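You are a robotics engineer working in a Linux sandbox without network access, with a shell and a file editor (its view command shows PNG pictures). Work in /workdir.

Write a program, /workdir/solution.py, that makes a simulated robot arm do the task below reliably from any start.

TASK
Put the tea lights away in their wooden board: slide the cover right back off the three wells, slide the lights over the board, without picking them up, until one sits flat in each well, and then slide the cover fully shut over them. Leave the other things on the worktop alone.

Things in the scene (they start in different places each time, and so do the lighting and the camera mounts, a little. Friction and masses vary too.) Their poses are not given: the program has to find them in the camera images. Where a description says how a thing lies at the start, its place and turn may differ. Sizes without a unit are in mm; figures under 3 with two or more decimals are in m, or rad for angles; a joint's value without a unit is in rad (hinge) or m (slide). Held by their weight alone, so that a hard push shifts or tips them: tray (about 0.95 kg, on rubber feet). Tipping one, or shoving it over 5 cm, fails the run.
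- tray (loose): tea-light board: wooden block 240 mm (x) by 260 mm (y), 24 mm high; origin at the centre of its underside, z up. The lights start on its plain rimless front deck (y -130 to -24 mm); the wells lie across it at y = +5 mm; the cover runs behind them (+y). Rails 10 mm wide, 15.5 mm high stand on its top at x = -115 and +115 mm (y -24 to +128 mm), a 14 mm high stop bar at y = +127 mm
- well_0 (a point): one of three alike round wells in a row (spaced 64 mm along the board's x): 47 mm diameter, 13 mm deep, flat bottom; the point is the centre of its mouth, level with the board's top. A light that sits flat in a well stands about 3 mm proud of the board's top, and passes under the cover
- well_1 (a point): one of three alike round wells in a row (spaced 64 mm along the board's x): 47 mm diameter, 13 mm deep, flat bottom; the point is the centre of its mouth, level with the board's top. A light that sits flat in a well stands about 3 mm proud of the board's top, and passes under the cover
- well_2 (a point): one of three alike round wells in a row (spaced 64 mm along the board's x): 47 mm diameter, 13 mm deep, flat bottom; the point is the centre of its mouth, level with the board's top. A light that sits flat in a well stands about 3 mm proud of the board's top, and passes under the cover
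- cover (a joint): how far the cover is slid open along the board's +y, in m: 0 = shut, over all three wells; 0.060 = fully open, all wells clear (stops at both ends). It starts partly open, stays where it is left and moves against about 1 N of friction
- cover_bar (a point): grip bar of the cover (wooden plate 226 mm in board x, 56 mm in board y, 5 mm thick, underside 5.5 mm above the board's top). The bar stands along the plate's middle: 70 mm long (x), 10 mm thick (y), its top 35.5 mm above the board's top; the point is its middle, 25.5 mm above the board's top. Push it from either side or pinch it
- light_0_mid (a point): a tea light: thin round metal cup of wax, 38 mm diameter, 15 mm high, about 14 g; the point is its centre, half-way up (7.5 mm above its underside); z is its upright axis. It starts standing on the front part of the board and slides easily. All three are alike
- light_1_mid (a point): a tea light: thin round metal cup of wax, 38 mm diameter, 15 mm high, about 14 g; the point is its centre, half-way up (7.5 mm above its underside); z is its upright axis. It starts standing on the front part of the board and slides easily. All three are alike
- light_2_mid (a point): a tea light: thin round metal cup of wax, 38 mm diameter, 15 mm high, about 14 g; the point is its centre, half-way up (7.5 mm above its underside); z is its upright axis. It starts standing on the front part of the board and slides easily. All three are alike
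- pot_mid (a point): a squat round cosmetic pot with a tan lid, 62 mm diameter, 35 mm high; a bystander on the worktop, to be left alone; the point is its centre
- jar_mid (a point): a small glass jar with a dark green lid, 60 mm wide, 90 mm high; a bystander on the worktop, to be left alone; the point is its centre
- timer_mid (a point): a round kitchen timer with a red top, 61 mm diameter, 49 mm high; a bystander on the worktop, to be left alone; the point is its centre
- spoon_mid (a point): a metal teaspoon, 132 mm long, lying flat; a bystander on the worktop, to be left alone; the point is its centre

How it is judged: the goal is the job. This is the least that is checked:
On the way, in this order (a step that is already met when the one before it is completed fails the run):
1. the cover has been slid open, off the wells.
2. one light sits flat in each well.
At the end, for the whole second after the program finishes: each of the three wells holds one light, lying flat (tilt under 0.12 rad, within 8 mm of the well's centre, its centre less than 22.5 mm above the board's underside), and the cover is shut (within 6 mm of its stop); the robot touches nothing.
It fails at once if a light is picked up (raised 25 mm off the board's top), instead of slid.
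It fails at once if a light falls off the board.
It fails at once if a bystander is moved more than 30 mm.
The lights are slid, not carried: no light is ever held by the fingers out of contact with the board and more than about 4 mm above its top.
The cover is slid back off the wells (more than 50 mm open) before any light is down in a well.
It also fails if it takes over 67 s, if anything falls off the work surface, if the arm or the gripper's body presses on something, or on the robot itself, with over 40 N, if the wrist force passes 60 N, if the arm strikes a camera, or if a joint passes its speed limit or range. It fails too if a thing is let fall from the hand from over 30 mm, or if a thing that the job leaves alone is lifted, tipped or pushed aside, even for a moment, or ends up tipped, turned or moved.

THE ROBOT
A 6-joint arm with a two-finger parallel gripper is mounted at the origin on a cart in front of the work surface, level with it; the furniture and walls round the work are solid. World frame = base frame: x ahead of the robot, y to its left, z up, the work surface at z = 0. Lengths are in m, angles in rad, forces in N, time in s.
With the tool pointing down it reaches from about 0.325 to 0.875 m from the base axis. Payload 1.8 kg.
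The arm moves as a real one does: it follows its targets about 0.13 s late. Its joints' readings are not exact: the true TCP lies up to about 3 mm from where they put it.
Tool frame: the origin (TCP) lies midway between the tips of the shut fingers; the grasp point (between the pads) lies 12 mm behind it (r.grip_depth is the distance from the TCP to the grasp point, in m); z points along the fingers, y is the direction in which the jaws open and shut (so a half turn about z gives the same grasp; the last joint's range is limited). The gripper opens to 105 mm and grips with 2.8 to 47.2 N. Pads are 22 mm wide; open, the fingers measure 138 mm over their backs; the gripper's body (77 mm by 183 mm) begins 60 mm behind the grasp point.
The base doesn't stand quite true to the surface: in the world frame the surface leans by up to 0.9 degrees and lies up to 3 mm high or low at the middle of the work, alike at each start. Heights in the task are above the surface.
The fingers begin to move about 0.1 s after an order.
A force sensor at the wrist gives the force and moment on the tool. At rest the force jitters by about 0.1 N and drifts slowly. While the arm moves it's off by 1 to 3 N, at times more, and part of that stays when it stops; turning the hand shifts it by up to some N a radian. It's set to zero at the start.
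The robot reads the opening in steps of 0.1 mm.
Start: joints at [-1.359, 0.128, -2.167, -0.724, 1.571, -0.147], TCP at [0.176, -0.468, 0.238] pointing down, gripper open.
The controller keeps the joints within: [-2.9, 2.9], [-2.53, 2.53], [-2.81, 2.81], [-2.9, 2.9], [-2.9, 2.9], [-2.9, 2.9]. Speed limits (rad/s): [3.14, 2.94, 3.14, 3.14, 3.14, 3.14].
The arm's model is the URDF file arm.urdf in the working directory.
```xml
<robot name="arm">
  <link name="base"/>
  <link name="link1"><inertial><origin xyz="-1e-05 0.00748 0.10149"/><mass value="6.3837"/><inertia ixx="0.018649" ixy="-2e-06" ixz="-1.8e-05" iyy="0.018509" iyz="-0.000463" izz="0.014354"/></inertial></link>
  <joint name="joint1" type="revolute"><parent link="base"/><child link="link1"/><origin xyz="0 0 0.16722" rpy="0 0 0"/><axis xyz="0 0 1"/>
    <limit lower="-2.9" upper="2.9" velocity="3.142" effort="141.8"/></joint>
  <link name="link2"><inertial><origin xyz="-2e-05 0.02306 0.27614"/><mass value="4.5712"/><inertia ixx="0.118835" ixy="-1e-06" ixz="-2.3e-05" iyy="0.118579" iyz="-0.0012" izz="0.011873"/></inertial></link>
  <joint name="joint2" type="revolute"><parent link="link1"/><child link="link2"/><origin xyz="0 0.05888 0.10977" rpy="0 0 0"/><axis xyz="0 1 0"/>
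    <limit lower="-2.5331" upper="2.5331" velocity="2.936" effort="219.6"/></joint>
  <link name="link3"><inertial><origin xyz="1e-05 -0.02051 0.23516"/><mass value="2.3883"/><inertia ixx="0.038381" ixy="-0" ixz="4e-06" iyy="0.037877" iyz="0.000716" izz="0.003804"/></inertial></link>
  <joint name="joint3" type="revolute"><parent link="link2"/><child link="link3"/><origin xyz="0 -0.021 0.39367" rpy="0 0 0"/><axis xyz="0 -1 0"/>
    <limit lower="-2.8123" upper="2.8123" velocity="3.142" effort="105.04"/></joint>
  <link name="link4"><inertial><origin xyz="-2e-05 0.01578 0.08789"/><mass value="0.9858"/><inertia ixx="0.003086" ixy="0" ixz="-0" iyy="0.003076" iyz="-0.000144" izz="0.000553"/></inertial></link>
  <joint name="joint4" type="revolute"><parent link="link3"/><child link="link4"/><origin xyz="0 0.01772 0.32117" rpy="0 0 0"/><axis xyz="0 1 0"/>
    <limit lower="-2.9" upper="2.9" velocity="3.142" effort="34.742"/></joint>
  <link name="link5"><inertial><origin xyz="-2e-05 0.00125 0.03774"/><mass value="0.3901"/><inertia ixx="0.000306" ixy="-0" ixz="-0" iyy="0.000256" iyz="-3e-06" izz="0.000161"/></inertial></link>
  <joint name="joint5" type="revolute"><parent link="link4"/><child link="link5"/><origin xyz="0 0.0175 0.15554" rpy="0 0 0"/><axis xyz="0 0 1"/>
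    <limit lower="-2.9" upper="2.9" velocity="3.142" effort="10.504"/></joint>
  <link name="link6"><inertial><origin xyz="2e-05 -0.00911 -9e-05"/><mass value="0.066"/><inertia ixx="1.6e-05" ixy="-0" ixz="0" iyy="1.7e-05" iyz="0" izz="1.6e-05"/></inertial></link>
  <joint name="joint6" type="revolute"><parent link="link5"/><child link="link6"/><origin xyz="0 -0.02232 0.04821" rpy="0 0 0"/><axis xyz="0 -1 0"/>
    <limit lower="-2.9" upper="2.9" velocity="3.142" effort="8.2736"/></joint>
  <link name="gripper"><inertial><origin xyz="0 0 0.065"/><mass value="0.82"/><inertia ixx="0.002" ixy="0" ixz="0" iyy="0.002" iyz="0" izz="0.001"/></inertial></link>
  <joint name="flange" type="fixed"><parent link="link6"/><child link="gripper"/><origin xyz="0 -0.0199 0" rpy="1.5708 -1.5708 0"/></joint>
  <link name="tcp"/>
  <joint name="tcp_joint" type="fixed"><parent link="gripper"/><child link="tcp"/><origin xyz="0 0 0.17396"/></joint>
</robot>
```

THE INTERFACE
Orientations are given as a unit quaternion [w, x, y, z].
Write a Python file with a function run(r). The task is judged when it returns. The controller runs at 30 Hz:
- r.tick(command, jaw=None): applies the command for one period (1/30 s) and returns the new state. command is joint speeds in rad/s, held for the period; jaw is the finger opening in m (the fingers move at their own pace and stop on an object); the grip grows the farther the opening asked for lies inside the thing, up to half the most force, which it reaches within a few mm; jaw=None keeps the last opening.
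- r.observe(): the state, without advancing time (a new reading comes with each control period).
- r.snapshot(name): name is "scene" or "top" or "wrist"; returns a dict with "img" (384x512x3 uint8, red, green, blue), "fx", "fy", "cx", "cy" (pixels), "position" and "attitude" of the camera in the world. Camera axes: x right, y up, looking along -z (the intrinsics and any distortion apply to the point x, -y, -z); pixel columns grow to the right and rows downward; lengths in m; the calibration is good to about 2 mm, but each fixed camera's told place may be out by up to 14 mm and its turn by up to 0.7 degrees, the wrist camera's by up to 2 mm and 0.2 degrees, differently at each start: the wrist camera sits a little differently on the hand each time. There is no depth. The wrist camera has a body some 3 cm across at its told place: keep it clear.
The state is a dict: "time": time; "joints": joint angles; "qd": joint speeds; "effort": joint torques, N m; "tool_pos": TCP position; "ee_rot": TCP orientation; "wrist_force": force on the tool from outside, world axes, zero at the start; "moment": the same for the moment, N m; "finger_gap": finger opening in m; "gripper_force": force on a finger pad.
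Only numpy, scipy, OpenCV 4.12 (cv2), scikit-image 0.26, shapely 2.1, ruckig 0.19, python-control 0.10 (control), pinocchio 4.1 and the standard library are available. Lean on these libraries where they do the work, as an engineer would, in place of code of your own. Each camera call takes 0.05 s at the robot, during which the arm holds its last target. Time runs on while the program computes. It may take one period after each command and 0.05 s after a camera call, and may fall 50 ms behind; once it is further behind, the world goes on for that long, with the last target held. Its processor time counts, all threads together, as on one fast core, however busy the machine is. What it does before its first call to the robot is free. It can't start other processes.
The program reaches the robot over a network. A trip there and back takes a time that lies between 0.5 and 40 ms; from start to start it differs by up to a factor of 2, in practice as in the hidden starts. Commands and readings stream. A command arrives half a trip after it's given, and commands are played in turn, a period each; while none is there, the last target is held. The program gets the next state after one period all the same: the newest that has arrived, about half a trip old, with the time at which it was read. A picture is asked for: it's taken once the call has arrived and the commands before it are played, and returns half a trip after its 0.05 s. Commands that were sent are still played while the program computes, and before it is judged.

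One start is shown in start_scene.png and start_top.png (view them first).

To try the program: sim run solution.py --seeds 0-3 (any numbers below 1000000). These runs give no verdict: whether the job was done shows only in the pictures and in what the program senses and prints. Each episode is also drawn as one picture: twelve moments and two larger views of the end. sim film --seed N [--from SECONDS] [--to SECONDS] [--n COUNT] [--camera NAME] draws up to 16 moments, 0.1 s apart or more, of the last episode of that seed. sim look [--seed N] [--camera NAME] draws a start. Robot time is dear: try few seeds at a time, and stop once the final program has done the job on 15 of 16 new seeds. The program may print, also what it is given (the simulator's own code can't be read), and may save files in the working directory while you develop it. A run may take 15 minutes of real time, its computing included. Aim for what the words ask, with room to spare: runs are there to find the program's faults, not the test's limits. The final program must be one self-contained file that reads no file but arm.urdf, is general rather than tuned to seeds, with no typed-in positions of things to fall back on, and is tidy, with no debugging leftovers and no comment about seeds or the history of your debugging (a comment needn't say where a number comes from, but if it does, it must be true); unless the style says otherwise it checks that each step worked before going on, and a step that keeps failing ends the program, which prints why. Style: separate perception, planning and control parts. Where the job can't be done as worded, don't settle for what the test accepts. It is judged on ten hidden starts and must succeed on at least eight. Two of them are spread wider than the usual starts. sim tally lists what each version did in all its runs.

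View /workdir/start_scene.png

View /workdir/start_top.png

```bash
cd /workdir; ls -la; sim --help; sim run --help; sim look --help; sim film --help; nproc; python -V
```

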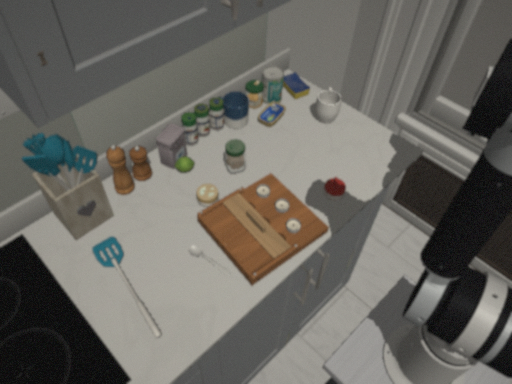

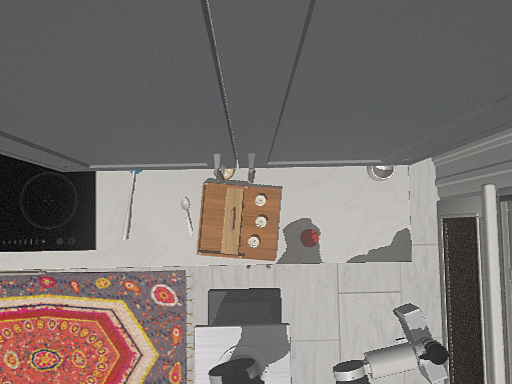

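```text
total 652
drwxr-xr-x  3 agent agent   4096 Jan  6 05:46 .
drwxr-xr-x 23 root  root    4096 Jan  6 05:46 ..
-rw-r--r--  1 agent agent   3051 Jan  1  1970 arm.urdf
drwxr-xr-x  2 agent agent   4096 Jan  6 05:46 pics
-rw-r--r--  1 agent agent 304395 Jan  1  1970 start_scene.png
-rw-r--r--  1 agent agent 341595 Jan  1  1970 start_top.png
usage: sim [-h] {run,look,film,tally} ...

positional arguments:
  {run,look,film,tally}

options:
  -h, --help            show this help message and exit
usage: sim run [-h] [--seeds SEEDS] [--film] program

positional arguments:
  program

options:
  -h, --help     show this help message and exit
  --seeds SEEDS
  --film
usage: sim look [-h] [--seed SEED] [--camera CAMERA]

options:
  -h, --help       show this help message and exit
  --seed SEED
  --camera CAMERA
usage: sim film [-h] [--seed SEED] [--from START] [--to STOP] [--n N]
                [--camera CAMERA]

options:
  -h, --help       show this help message and exit
  --seed SEED
  --from START
  --to STOP
  --n N
  --camera CAMERA
4
Python 3.13.15
```

```bash
cd /workdir; for s in 0 1 2 3 4 5 6 7; do sim look --seed $s; done; sim look --seed 0 --camera wrist; sim look --seed 0 --camera top; ls -la pics; sim tally
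```

```text
picture: /workdir/pics/look_1.png
picture: /workdir/pics/look_2.png
picture: /workdir/pics/look_3.png
picture: /workdir/pics/look_4.png
picture: /workdir/pics/look_5.png
picture: /workdir/pics/look_6.png
picture: /workdir/pics/look_7.png
picture: /workdir/pics/look_8.png
picture: /workdir/pics/look_9.png
picture: /workdir/pics/look_10.png
total 3108
drwxr-xr-x 2 agent agent   4096 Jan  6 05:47 .
drwxr-xr-x 3 agent agent   4096 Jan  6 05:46 ..
-rw-r--r-- 1 agent agent 303113 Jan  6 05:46 look_1.png
-rw-r--r-- 1 agent agent 344470 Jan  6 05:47 look_10.png
-rw-r--r-- 1 agent agent 309900 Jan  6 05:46 look_2.png
-rw-r--r-- 1 agent agent 313236 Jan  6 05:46 look_3.png
-rw-r--r-- 1 agent agent 312839 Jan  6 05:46 look_4.png
-rw-r--r-- 1 agent agent 312295 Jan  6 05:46 look_5.png
-rw-r--r-- 1 agent agent 318380 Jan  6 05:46 look_6.png
-rw-r--r-- 1 agent agent 311663 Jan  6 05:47 look_7.png
-rw-r--r-- 1 agent agent 312166 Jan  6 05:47 look_8.png
-rw-r--r-- 1 agent agent 310393 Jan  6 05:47 look_9.png
no runs yet
```

```bash
cd /workdir; for s in 8 9 10 11 12 13 14 15 16 17 18 19; do sim look --seed $s --camera top; done >/dev/null; python -c "
import cv2,numpy as np
I=[cv2.imread(f'pics/look_{i}.png') for i in range(1,10)]
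cv2.imwrite('m.png',np.vstack([np.hstack(I[i:i+3]) for i in (0,3,6)]))
I=[cv2.imread(f'pics/look_{i}.png') for i in range(11,23)]
cv2.imwrite('m2.png',np.vstack([np.hstack(I[i:i+3]) for i in (0,3,6,9)]))"
```

View /workdir/m.png

View /workdir/m2.png

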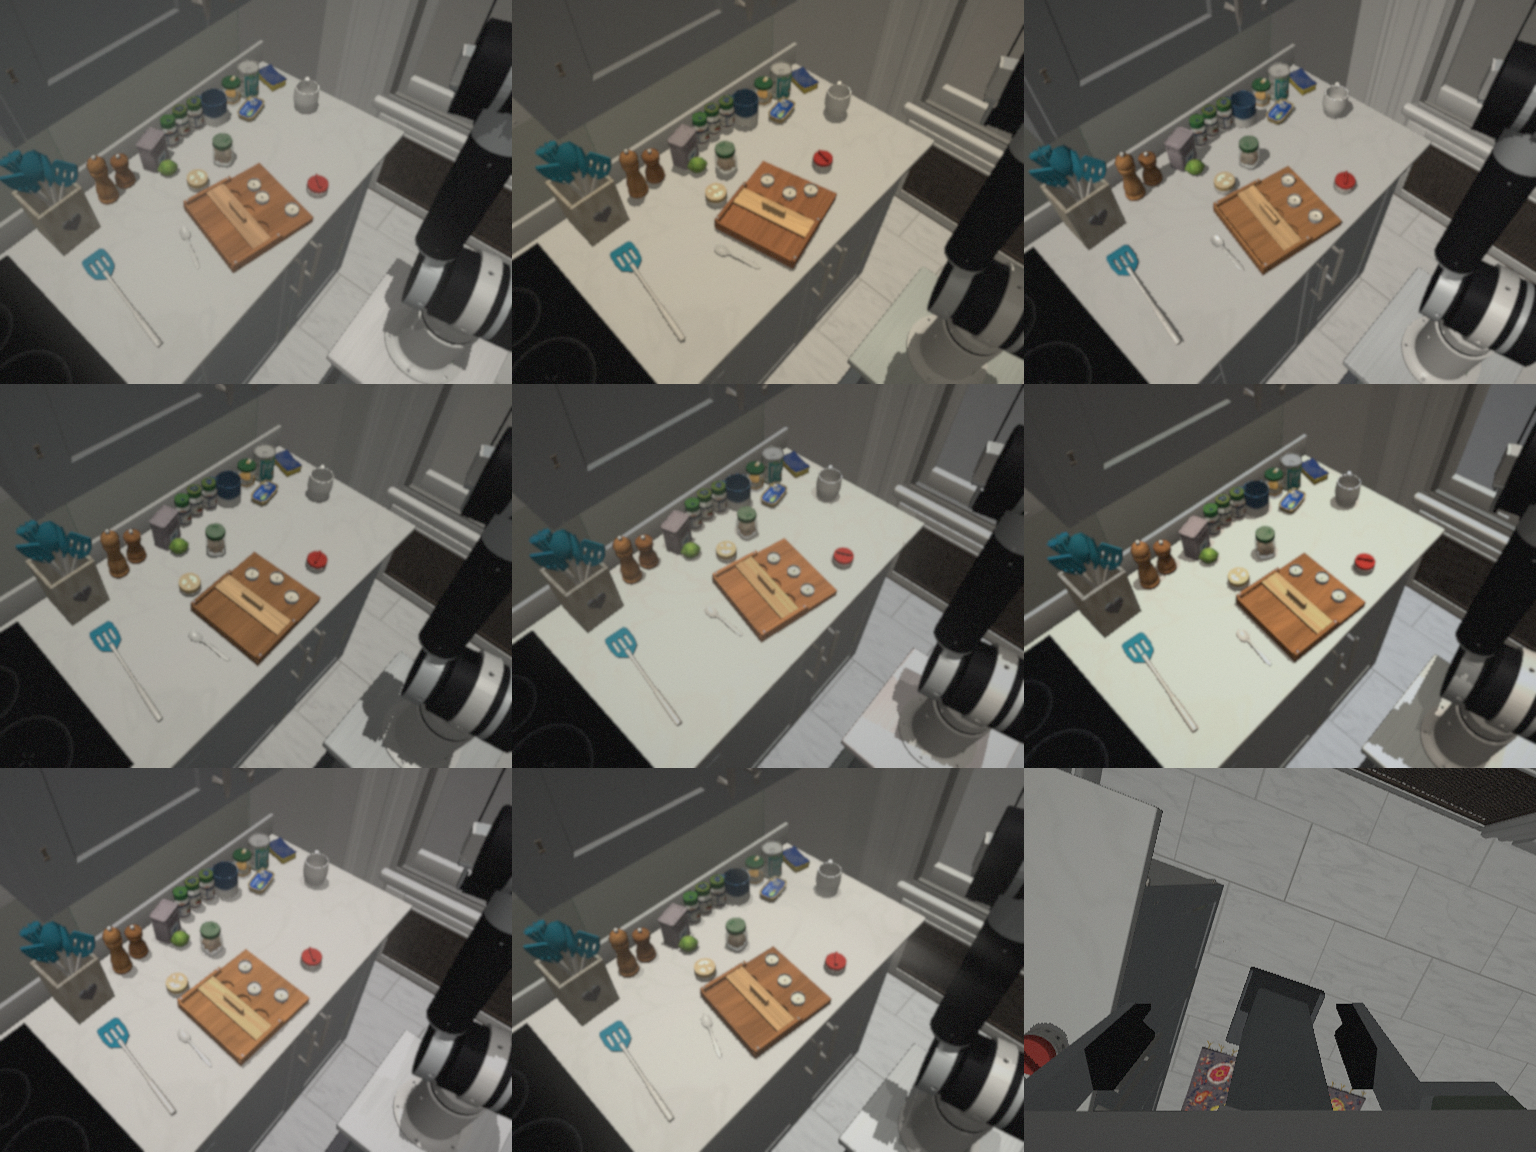

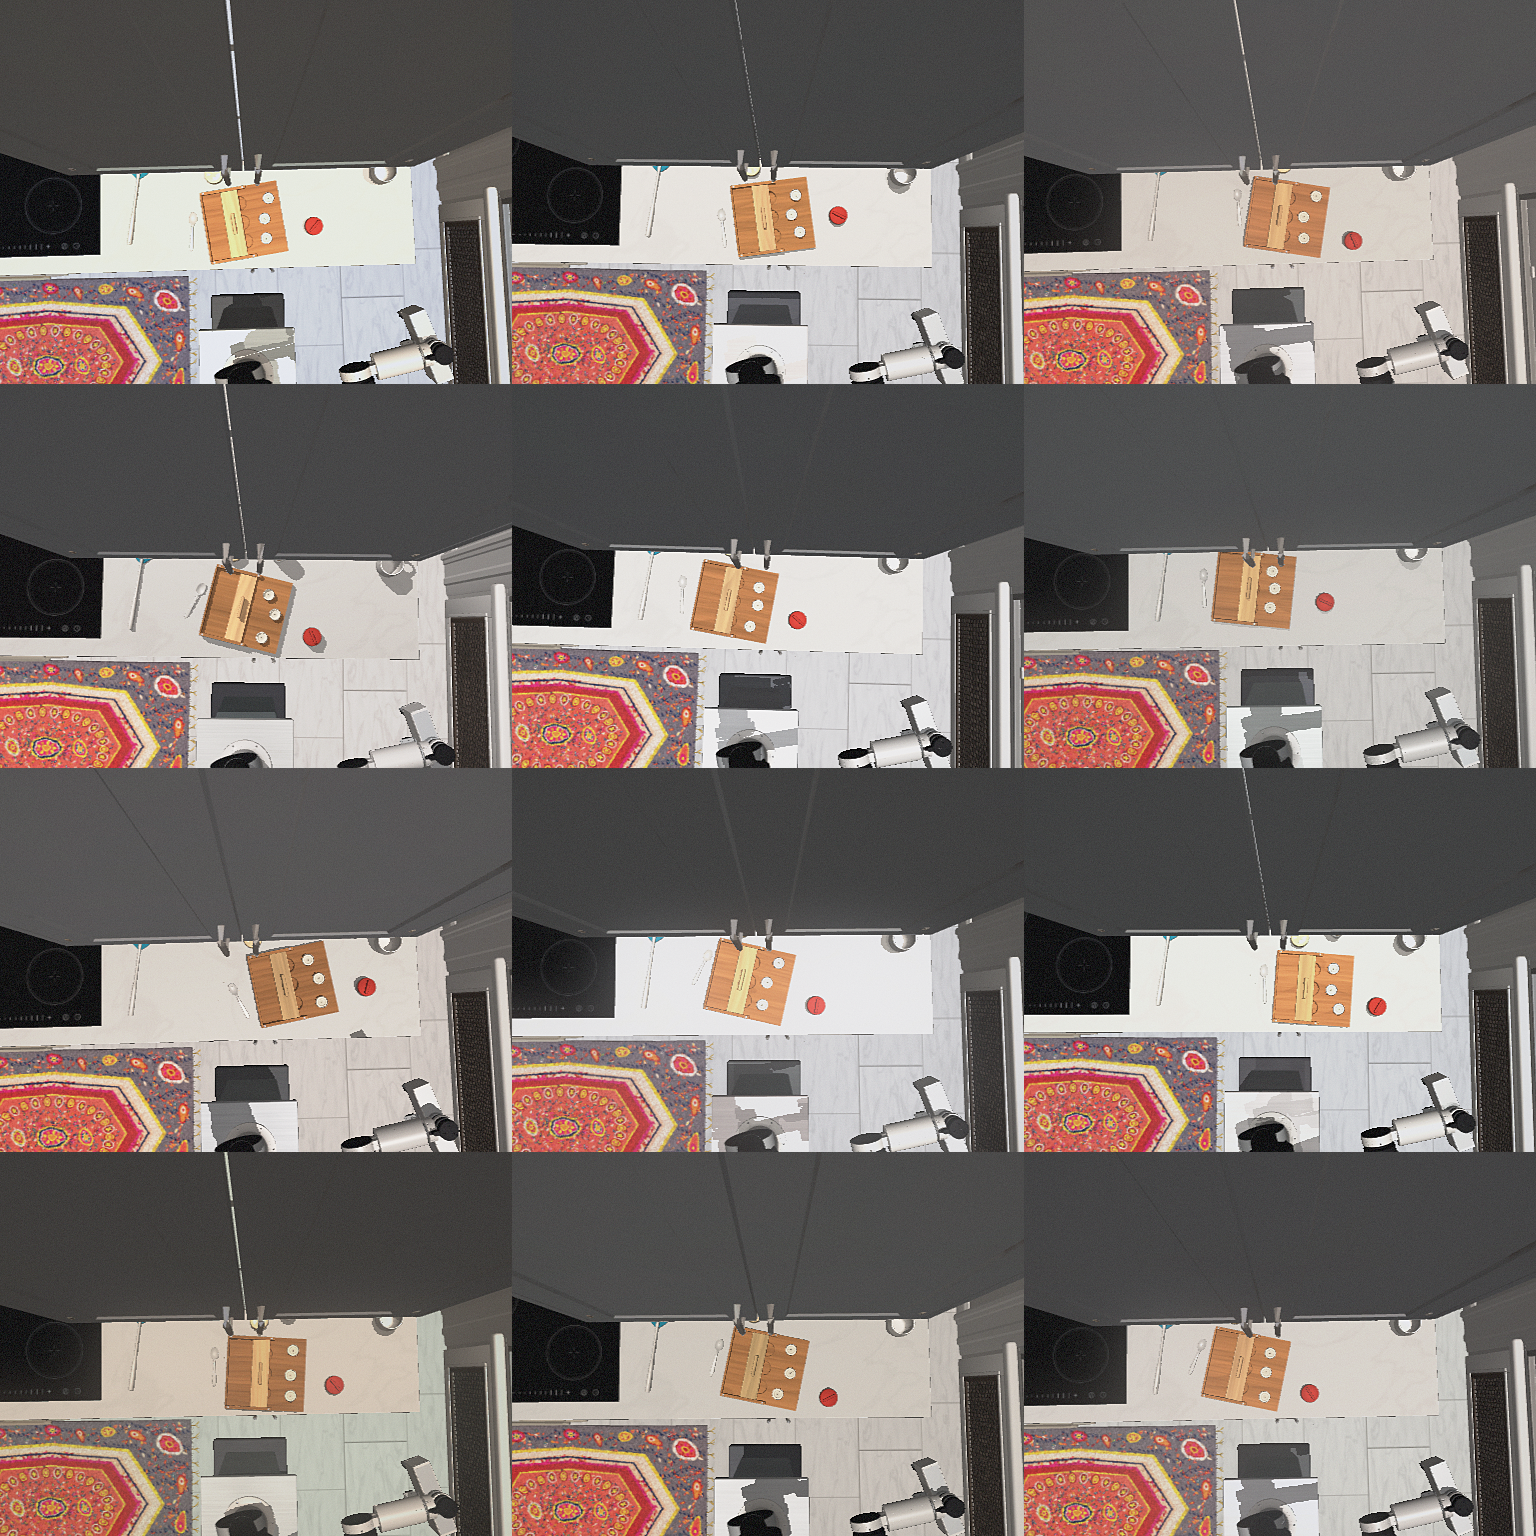

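```bash
cd /workdir; mkdir -p d; cat > probe.py <<'E'
import numpy as np, pickle
def run(r):
    s=r.observe(); print(s, r.grip_depth, [a for a in dir(r) if not a.startswith('_')])
    o={'s':s}
    for c in('scene','top','wrist'):
        p=r.snapshot(c); o[c]=p
        print(c,{k:v for k,v in p.items() if k!='img'})
    pickle.dump(o,open('d/p0.pkl','wb'))
E
sim run probe.py --seeds 0; ls d pics; cat arm.urdf | head -5
```

```text
seed 0: ran (1.57 s)
  peaks (forces smoothed over 0.04 s; joint_speed as a share of its limit): {'wrist_N': 0.01, 'joint_speed': 0.0}
  printed:
    {'time': 0.0, 'joints': array([-1.35870753,  0.12879018, -2.16788374, -0.72373747,  1.57080383,
           -0.14672428]), 'qd': array([ 0.0003384 , -0.0003091 , -0.00085355, -0.0002156 , -0.00100602,
           -0.00015293]), 'effort': array([-4.86544105e-02, -2.51389682e+01,  1.28018291e+01, -3.30422263e+00,
           -7.21869426e-03,  1.49500337e-03]), 'tool_pos': array([ 0.17546366, -0.46759802,  0.23759397]), 'ee_rot': array([-7.34257803e-04,  8.21937221e-01, -5.69577088e-01, -7.78401564e-04]), 'wrist_force': array([0., 0., 0.]), 'moment': array([-8.53928778e-05, -1.20150507e-03,  7.26802913e-04]), 'gripper_force': 0.0, 'finger_gap': 0.105336} 0.0115 ['MotionError', 'grip_depth', 'observe', 'snapshot', 'tick']
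    scene {'fx': 434.6096606108628, 'fy': 434.6096606108628, 'cx': 242.6228941484434, 'cy': 184.88456160969082, 'position': array([0.08223659, 0.47764582, 0.99733922]), 'attitude': array([-0.32420221, -0.11955956,  0.29475865,  0.89090728])}
    top {'fx': 483.2820583718735, 'fy': 483.2820583718735, 'cx': 254.23220137704223, 'cy': 195.47461694628413, 'position': array([ 0.50477999, -0.03420795,  1.63029018]), 'attitude': array([-0.70558665, -0.02521136,  0.01759429,  0.70795643])}
    wrist {'fx': 293.06960413250215, 'fy': 293.06960413250215, 'cx': 256.5534160735157, 'cy': 195.05227446704492, 'position': array([ 0.18261351, -0.54890785,  0.39107538]), 'attitude': array([-0.1767405 ,  0.02600644, -0.14316295,  0.97344277])}
1 run
d:
p0.pkl

pics:
look_1.png
look_10.png
look_11.png
look_12.png
look_13.png
look_14.png
look_15.png
look_16.png
look_17.png
look_18.png
look_19.png
look_2.png
look_20.png
look_21.png
look_22.png
look_3.png
look_4.png
look_5.png
look_6.png
look_7.png
look_8.png
look_9.png
<robot name="arm">
  <link name="base"/>
  <link name="link1"><inertial><origin xyz="-1e-05 0.00748 0.10149"/><mass value="6.3837"/><inertia ixx="0.018649" ixy="-2e-06" ixz="-1.8e-05" iyy="0.018509" iyz="-0.000463" izz="0.014354"/></inertial></link>
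  <joint name="joint1" type="revolute"><parent link="base"/><child link="link1"/><origin xyz="0 0 0.16722" rpy="0 0 0"/><axis xyz="0 0 1"/>
    <limit lower="-2.9" upper="2.9" velocity="3.142" effort="141.8"/></joint>
```

```bash
cd /workdir; cat > g.py <<'E'
import pickle,numpy as np,cv2
from scipy.spatial.transform import Rotation as Ro
np.set_printoptions(precision=4,suppress=True)
o=pickle.load(open('d/p0.pkl','rb'))
R=lambda q:Ro.from_quat(q,scalar_first=True).as_matrix()
s=o['s'];Rt=R(s['ee_rot']);w=o['wrist']
print(Rt); print('cam in tool',Rt.T@(w['position']-s['tool_pos']));print(Rt.T@R(w['attitude'])@np.diag([1,-1,-1]))
for c in('scene','top','wrist'):
    print(o[c].keys())
    cv2.imwrite(f'd/{c}.png',cv2.resize(o[c]['img'][...,::-1],None,fx=3,fy=3,interpolation=cv2.INTER_CUBIC))
E
python g.py
```

View /workdir/d/scene.png

View /workdir/d/top.png

View /workdir/d/wrist.png

```text
[[ 0.3512 -0.9363 -0.0004]
 [-0.9363 -0.3512  0.0021]
 [-0.0021 -0.0003 -1.    ]]
cam in tool [ 0.0783  0.0218 -0.1537]
[[ 0.0004 -0.9583 -0.2859]
 [ 1.      0.0003  0.0004]
 [-0.0003 -0.2859  0.9583]]
dict_keys(['img', 'fx', 'fy', 'cx', 'cy', 'position', 'attitude'])
dict_keys(['img', 'fx', 'fy', 'cx', 'cy', 'position', 'attitude'])
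dict_keys(['img', 'fx', 'fy', 'cx', 'cy', 'position', 'attitude'])
```

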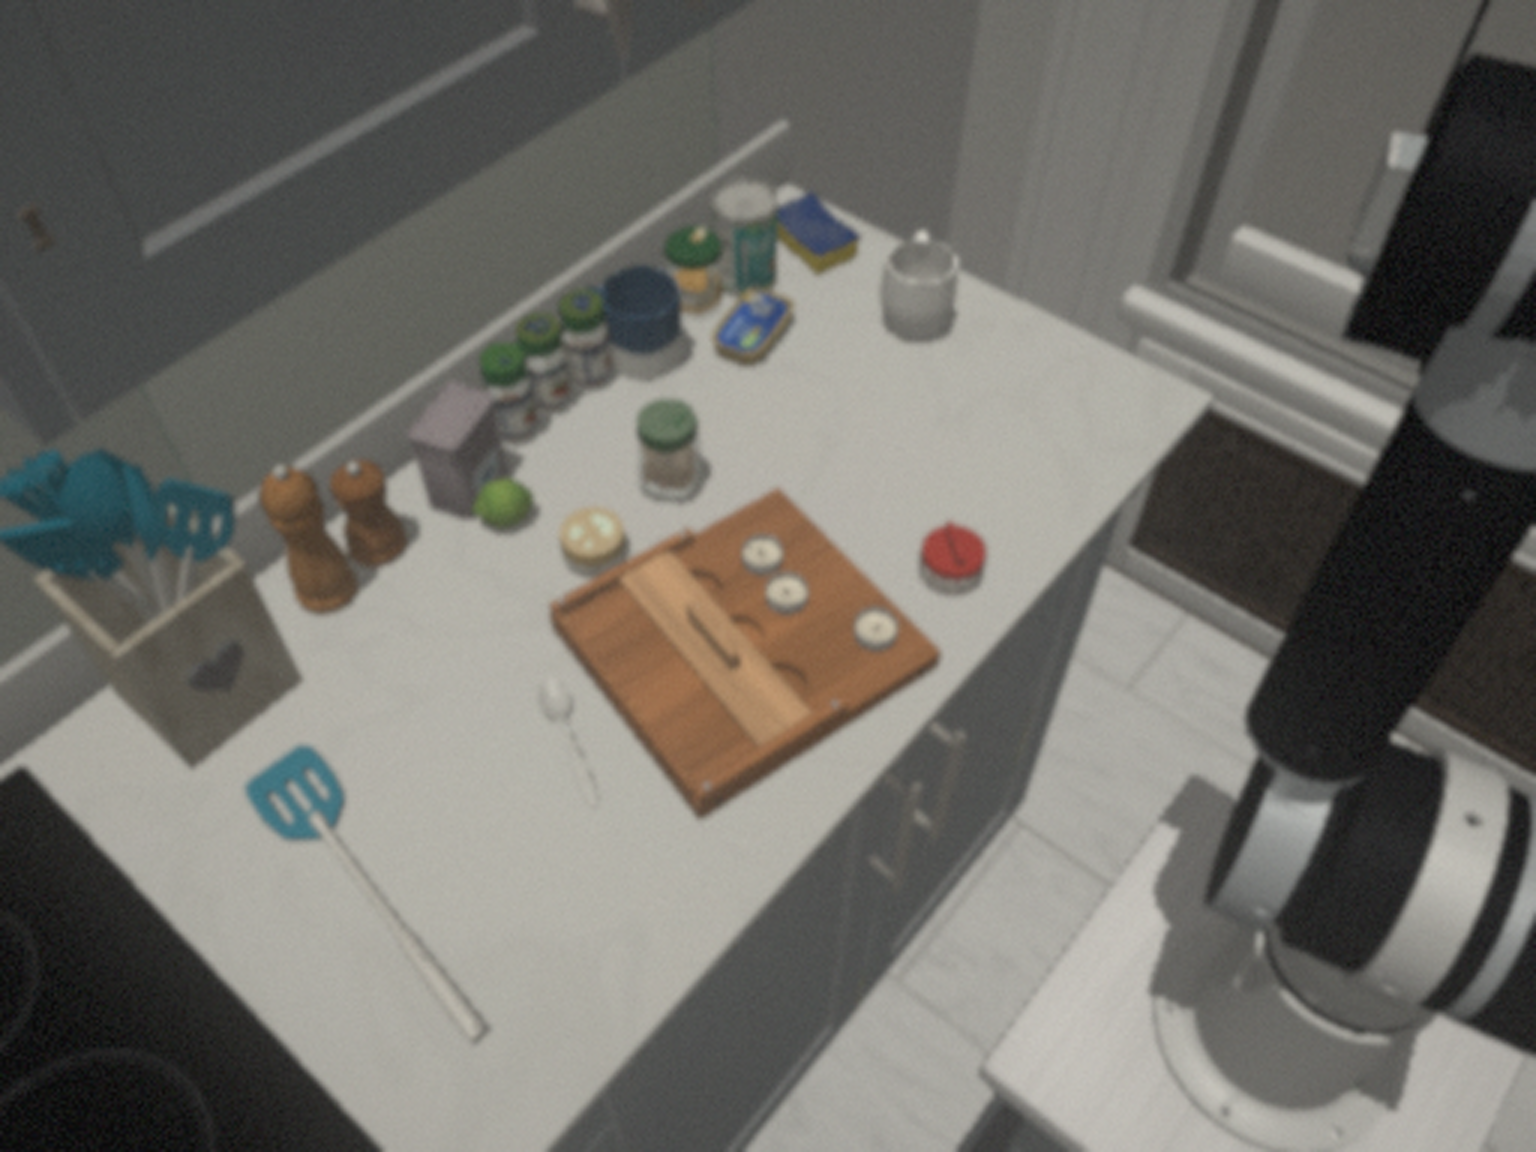

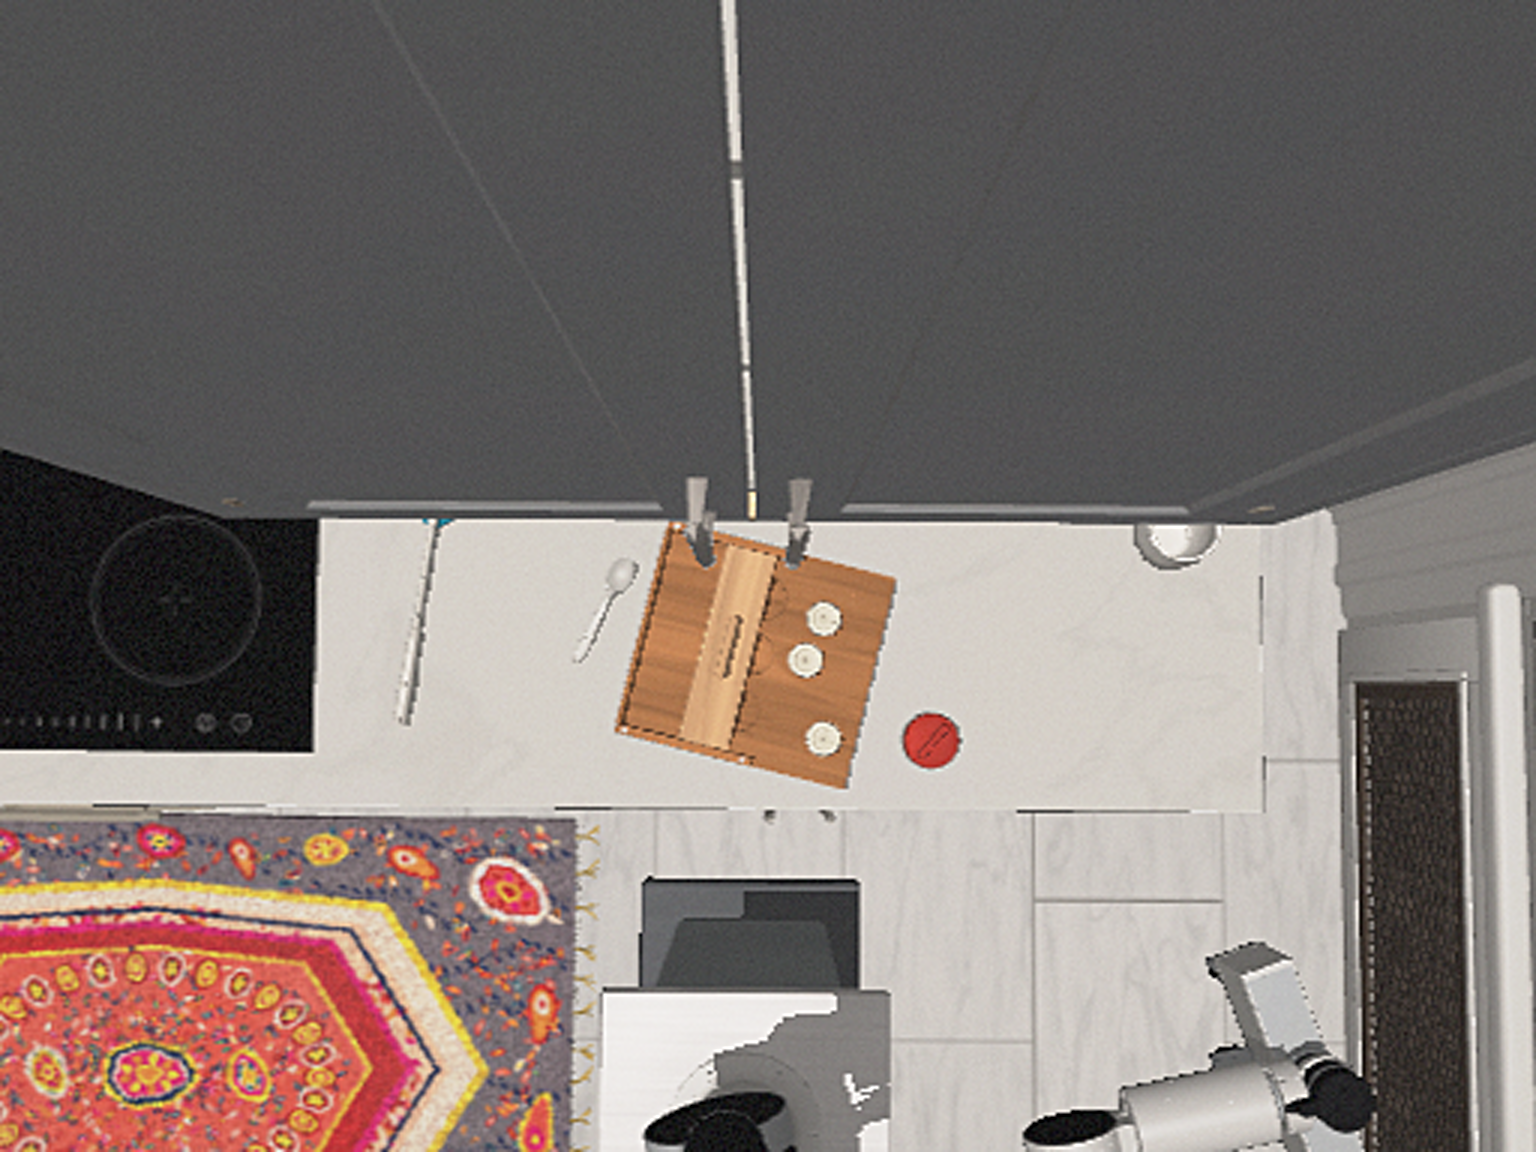

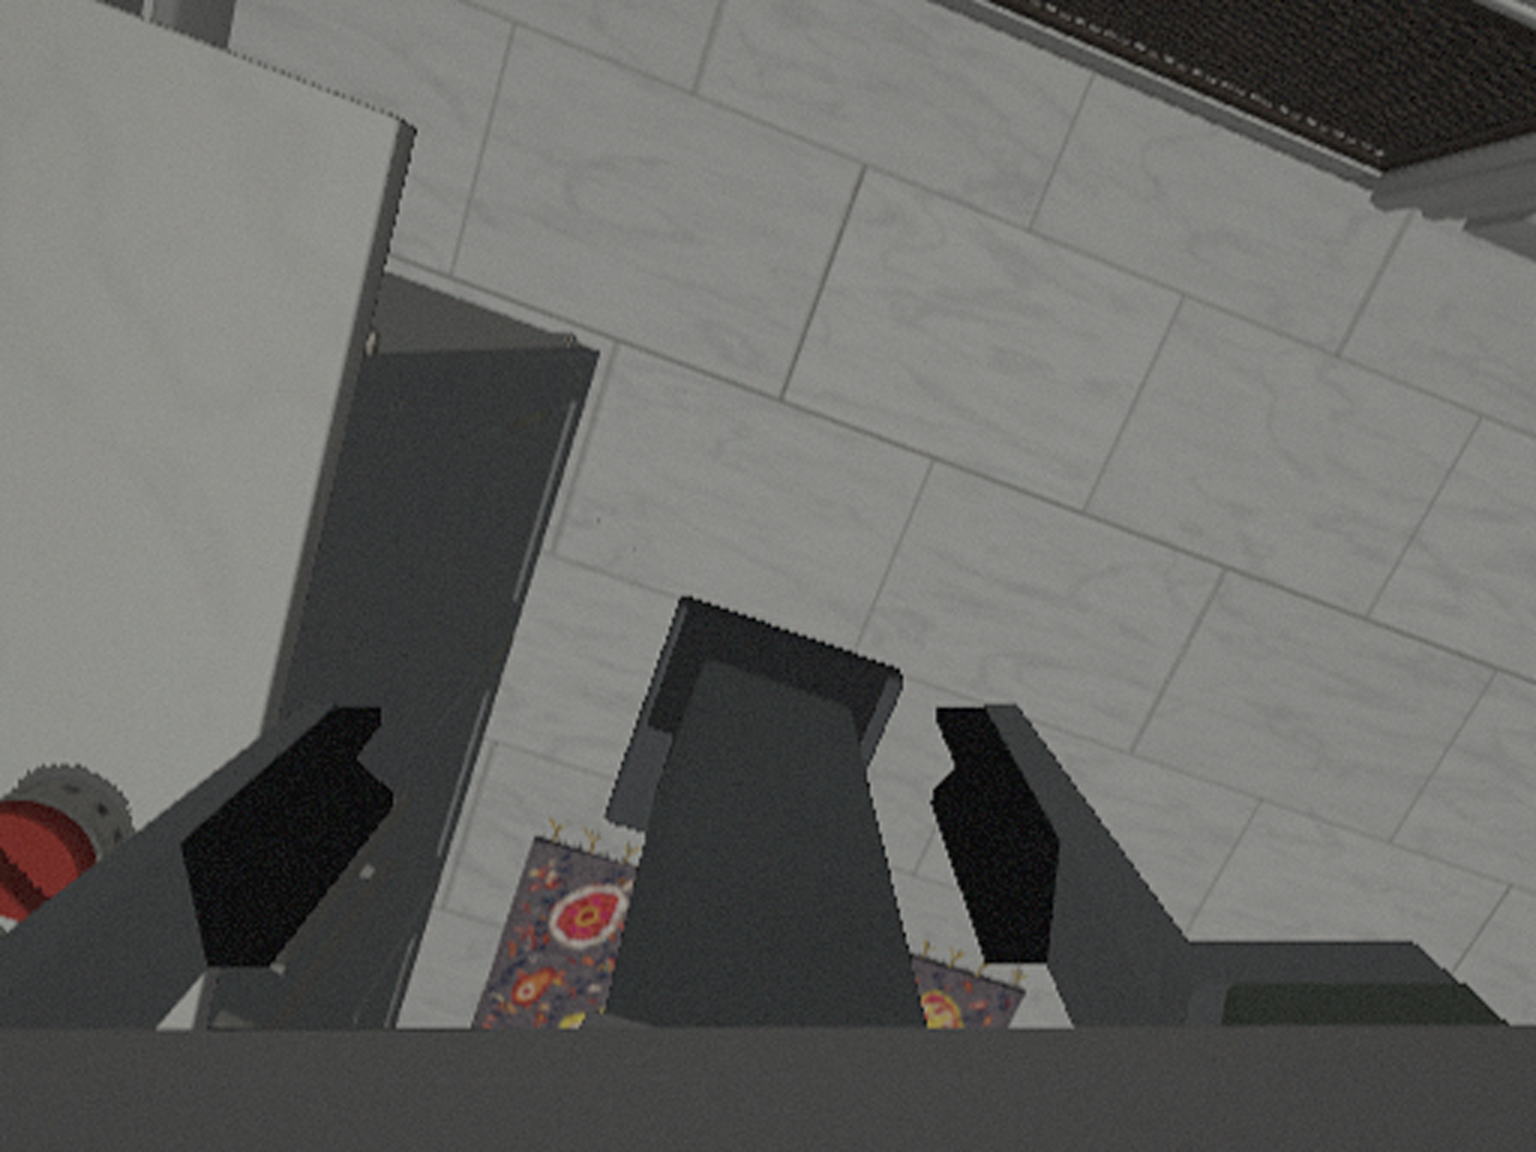

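```bash
cd /workdir; cat >> g.py <<'E'
def ray(c,u,v):
    p=o[c];u=(u+.5)/3-.5;v=(v+.5)/3-.5
    return p['position'],R(p['attitude'])@np.array([(u-p['cx'])/p['fx'],-(v-p['cy'])/p['fy'],-1])
def onz(c,u,v,z):
    a,d=ray(c,u,v);return a+d*(z-a[2])/d[2]
a,d1=ray('top',330,519);_,d2=ray('top',1250,522);n=np.cross(d1,d2)
for uv in[(45,440),(625,82),(750,2)]:
    b,d=ray('scene',*uv);print('cab edge',b+d*(n@(a-b))/(n@d))
for uv in[(668,522),(896,578),(847,789),(615,731),(930,740),(800,810)]:print(onz('top',*uv,.024))
for uv in[(553,607),(778,490),(938,655),(700,800),(667,425)]:print(onz('scene',*uv,.024))
for z in(.5,.6,.7):print(onz('top',705,565,z),onz('top',795,565,z))
import pinocchio as pin
m=pin.buildModelFromUrdf('arm.urdf');d=m.createData();pin.framesForwardKinematics(m,d,s['joints'])
for i in range(1,7):print(d.oMi[i].translation)
print(d.oMf[m.getFrameId('tcp')])
E
python g.py | tail -32
```

```text
dict_keys(['img', 'fx', 'fy', 'cx', 'cy', 'position', 'attitude'])
dict_keys(['img', 'fx', 'fy', 'cx', 'cy', 'position', 'attitude'])
dict_keys(['img', 'fx', 'fy', 'cx', 'cy', 'position', 'attitude'])
cab edge [0.6259 0.3736 0.5278]
cab edge [ 0.6241 -0.0398  0.5157]
cab edge [ 0.6233 -0.1638  0.5143]
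[0.6756 0.0893 0.024 ]
[ 0.6121 -0.1639  0.024 ]
[ 0.3797 -0.108   0.024 ]
[0.4439 0.1477 0.024 ]
[ 0.4331 -0.1997  0.024 ]
[ 0.3569 -0.0562  0.024 ]
[0.6612 0.0781 0.024 ]
[ 0.5904 -0.1599  0.024 ]
[ 0.3619 -0.1023  0.024 ]
[0.4308 0.1377 0.024 ]
[ 0.7315 -0.1552  0.024 ]
[0.5911 0.0237 0.5   ] [ 0.5908 -0.0467  0.5   ]
[0.5834 0.0186 0.6   ] [ 0.5832 -0.0456  0.6   ]
[0.5758 0.0135 0.7   ] [ 0.5756 -0.0444  0.7   ]
[0.     0.     0.1672]
[0.0576 0.0124 0.277 ]
[ 0.0477 -0.0415  0.6674]
[ 0.1156 -0.2726  0.4542]
[ 0.1654 -0.4209  0.4539]
[ 0.1755 -0.468   0.4315]
  R =
    0.351159    -0.936316 -0.000439722
   -0.936313    -0.351159   0.00209504
 -0.00211603 -0.000323974    -0.999998
  p =  0.175464 -0.467598  0.237594
```

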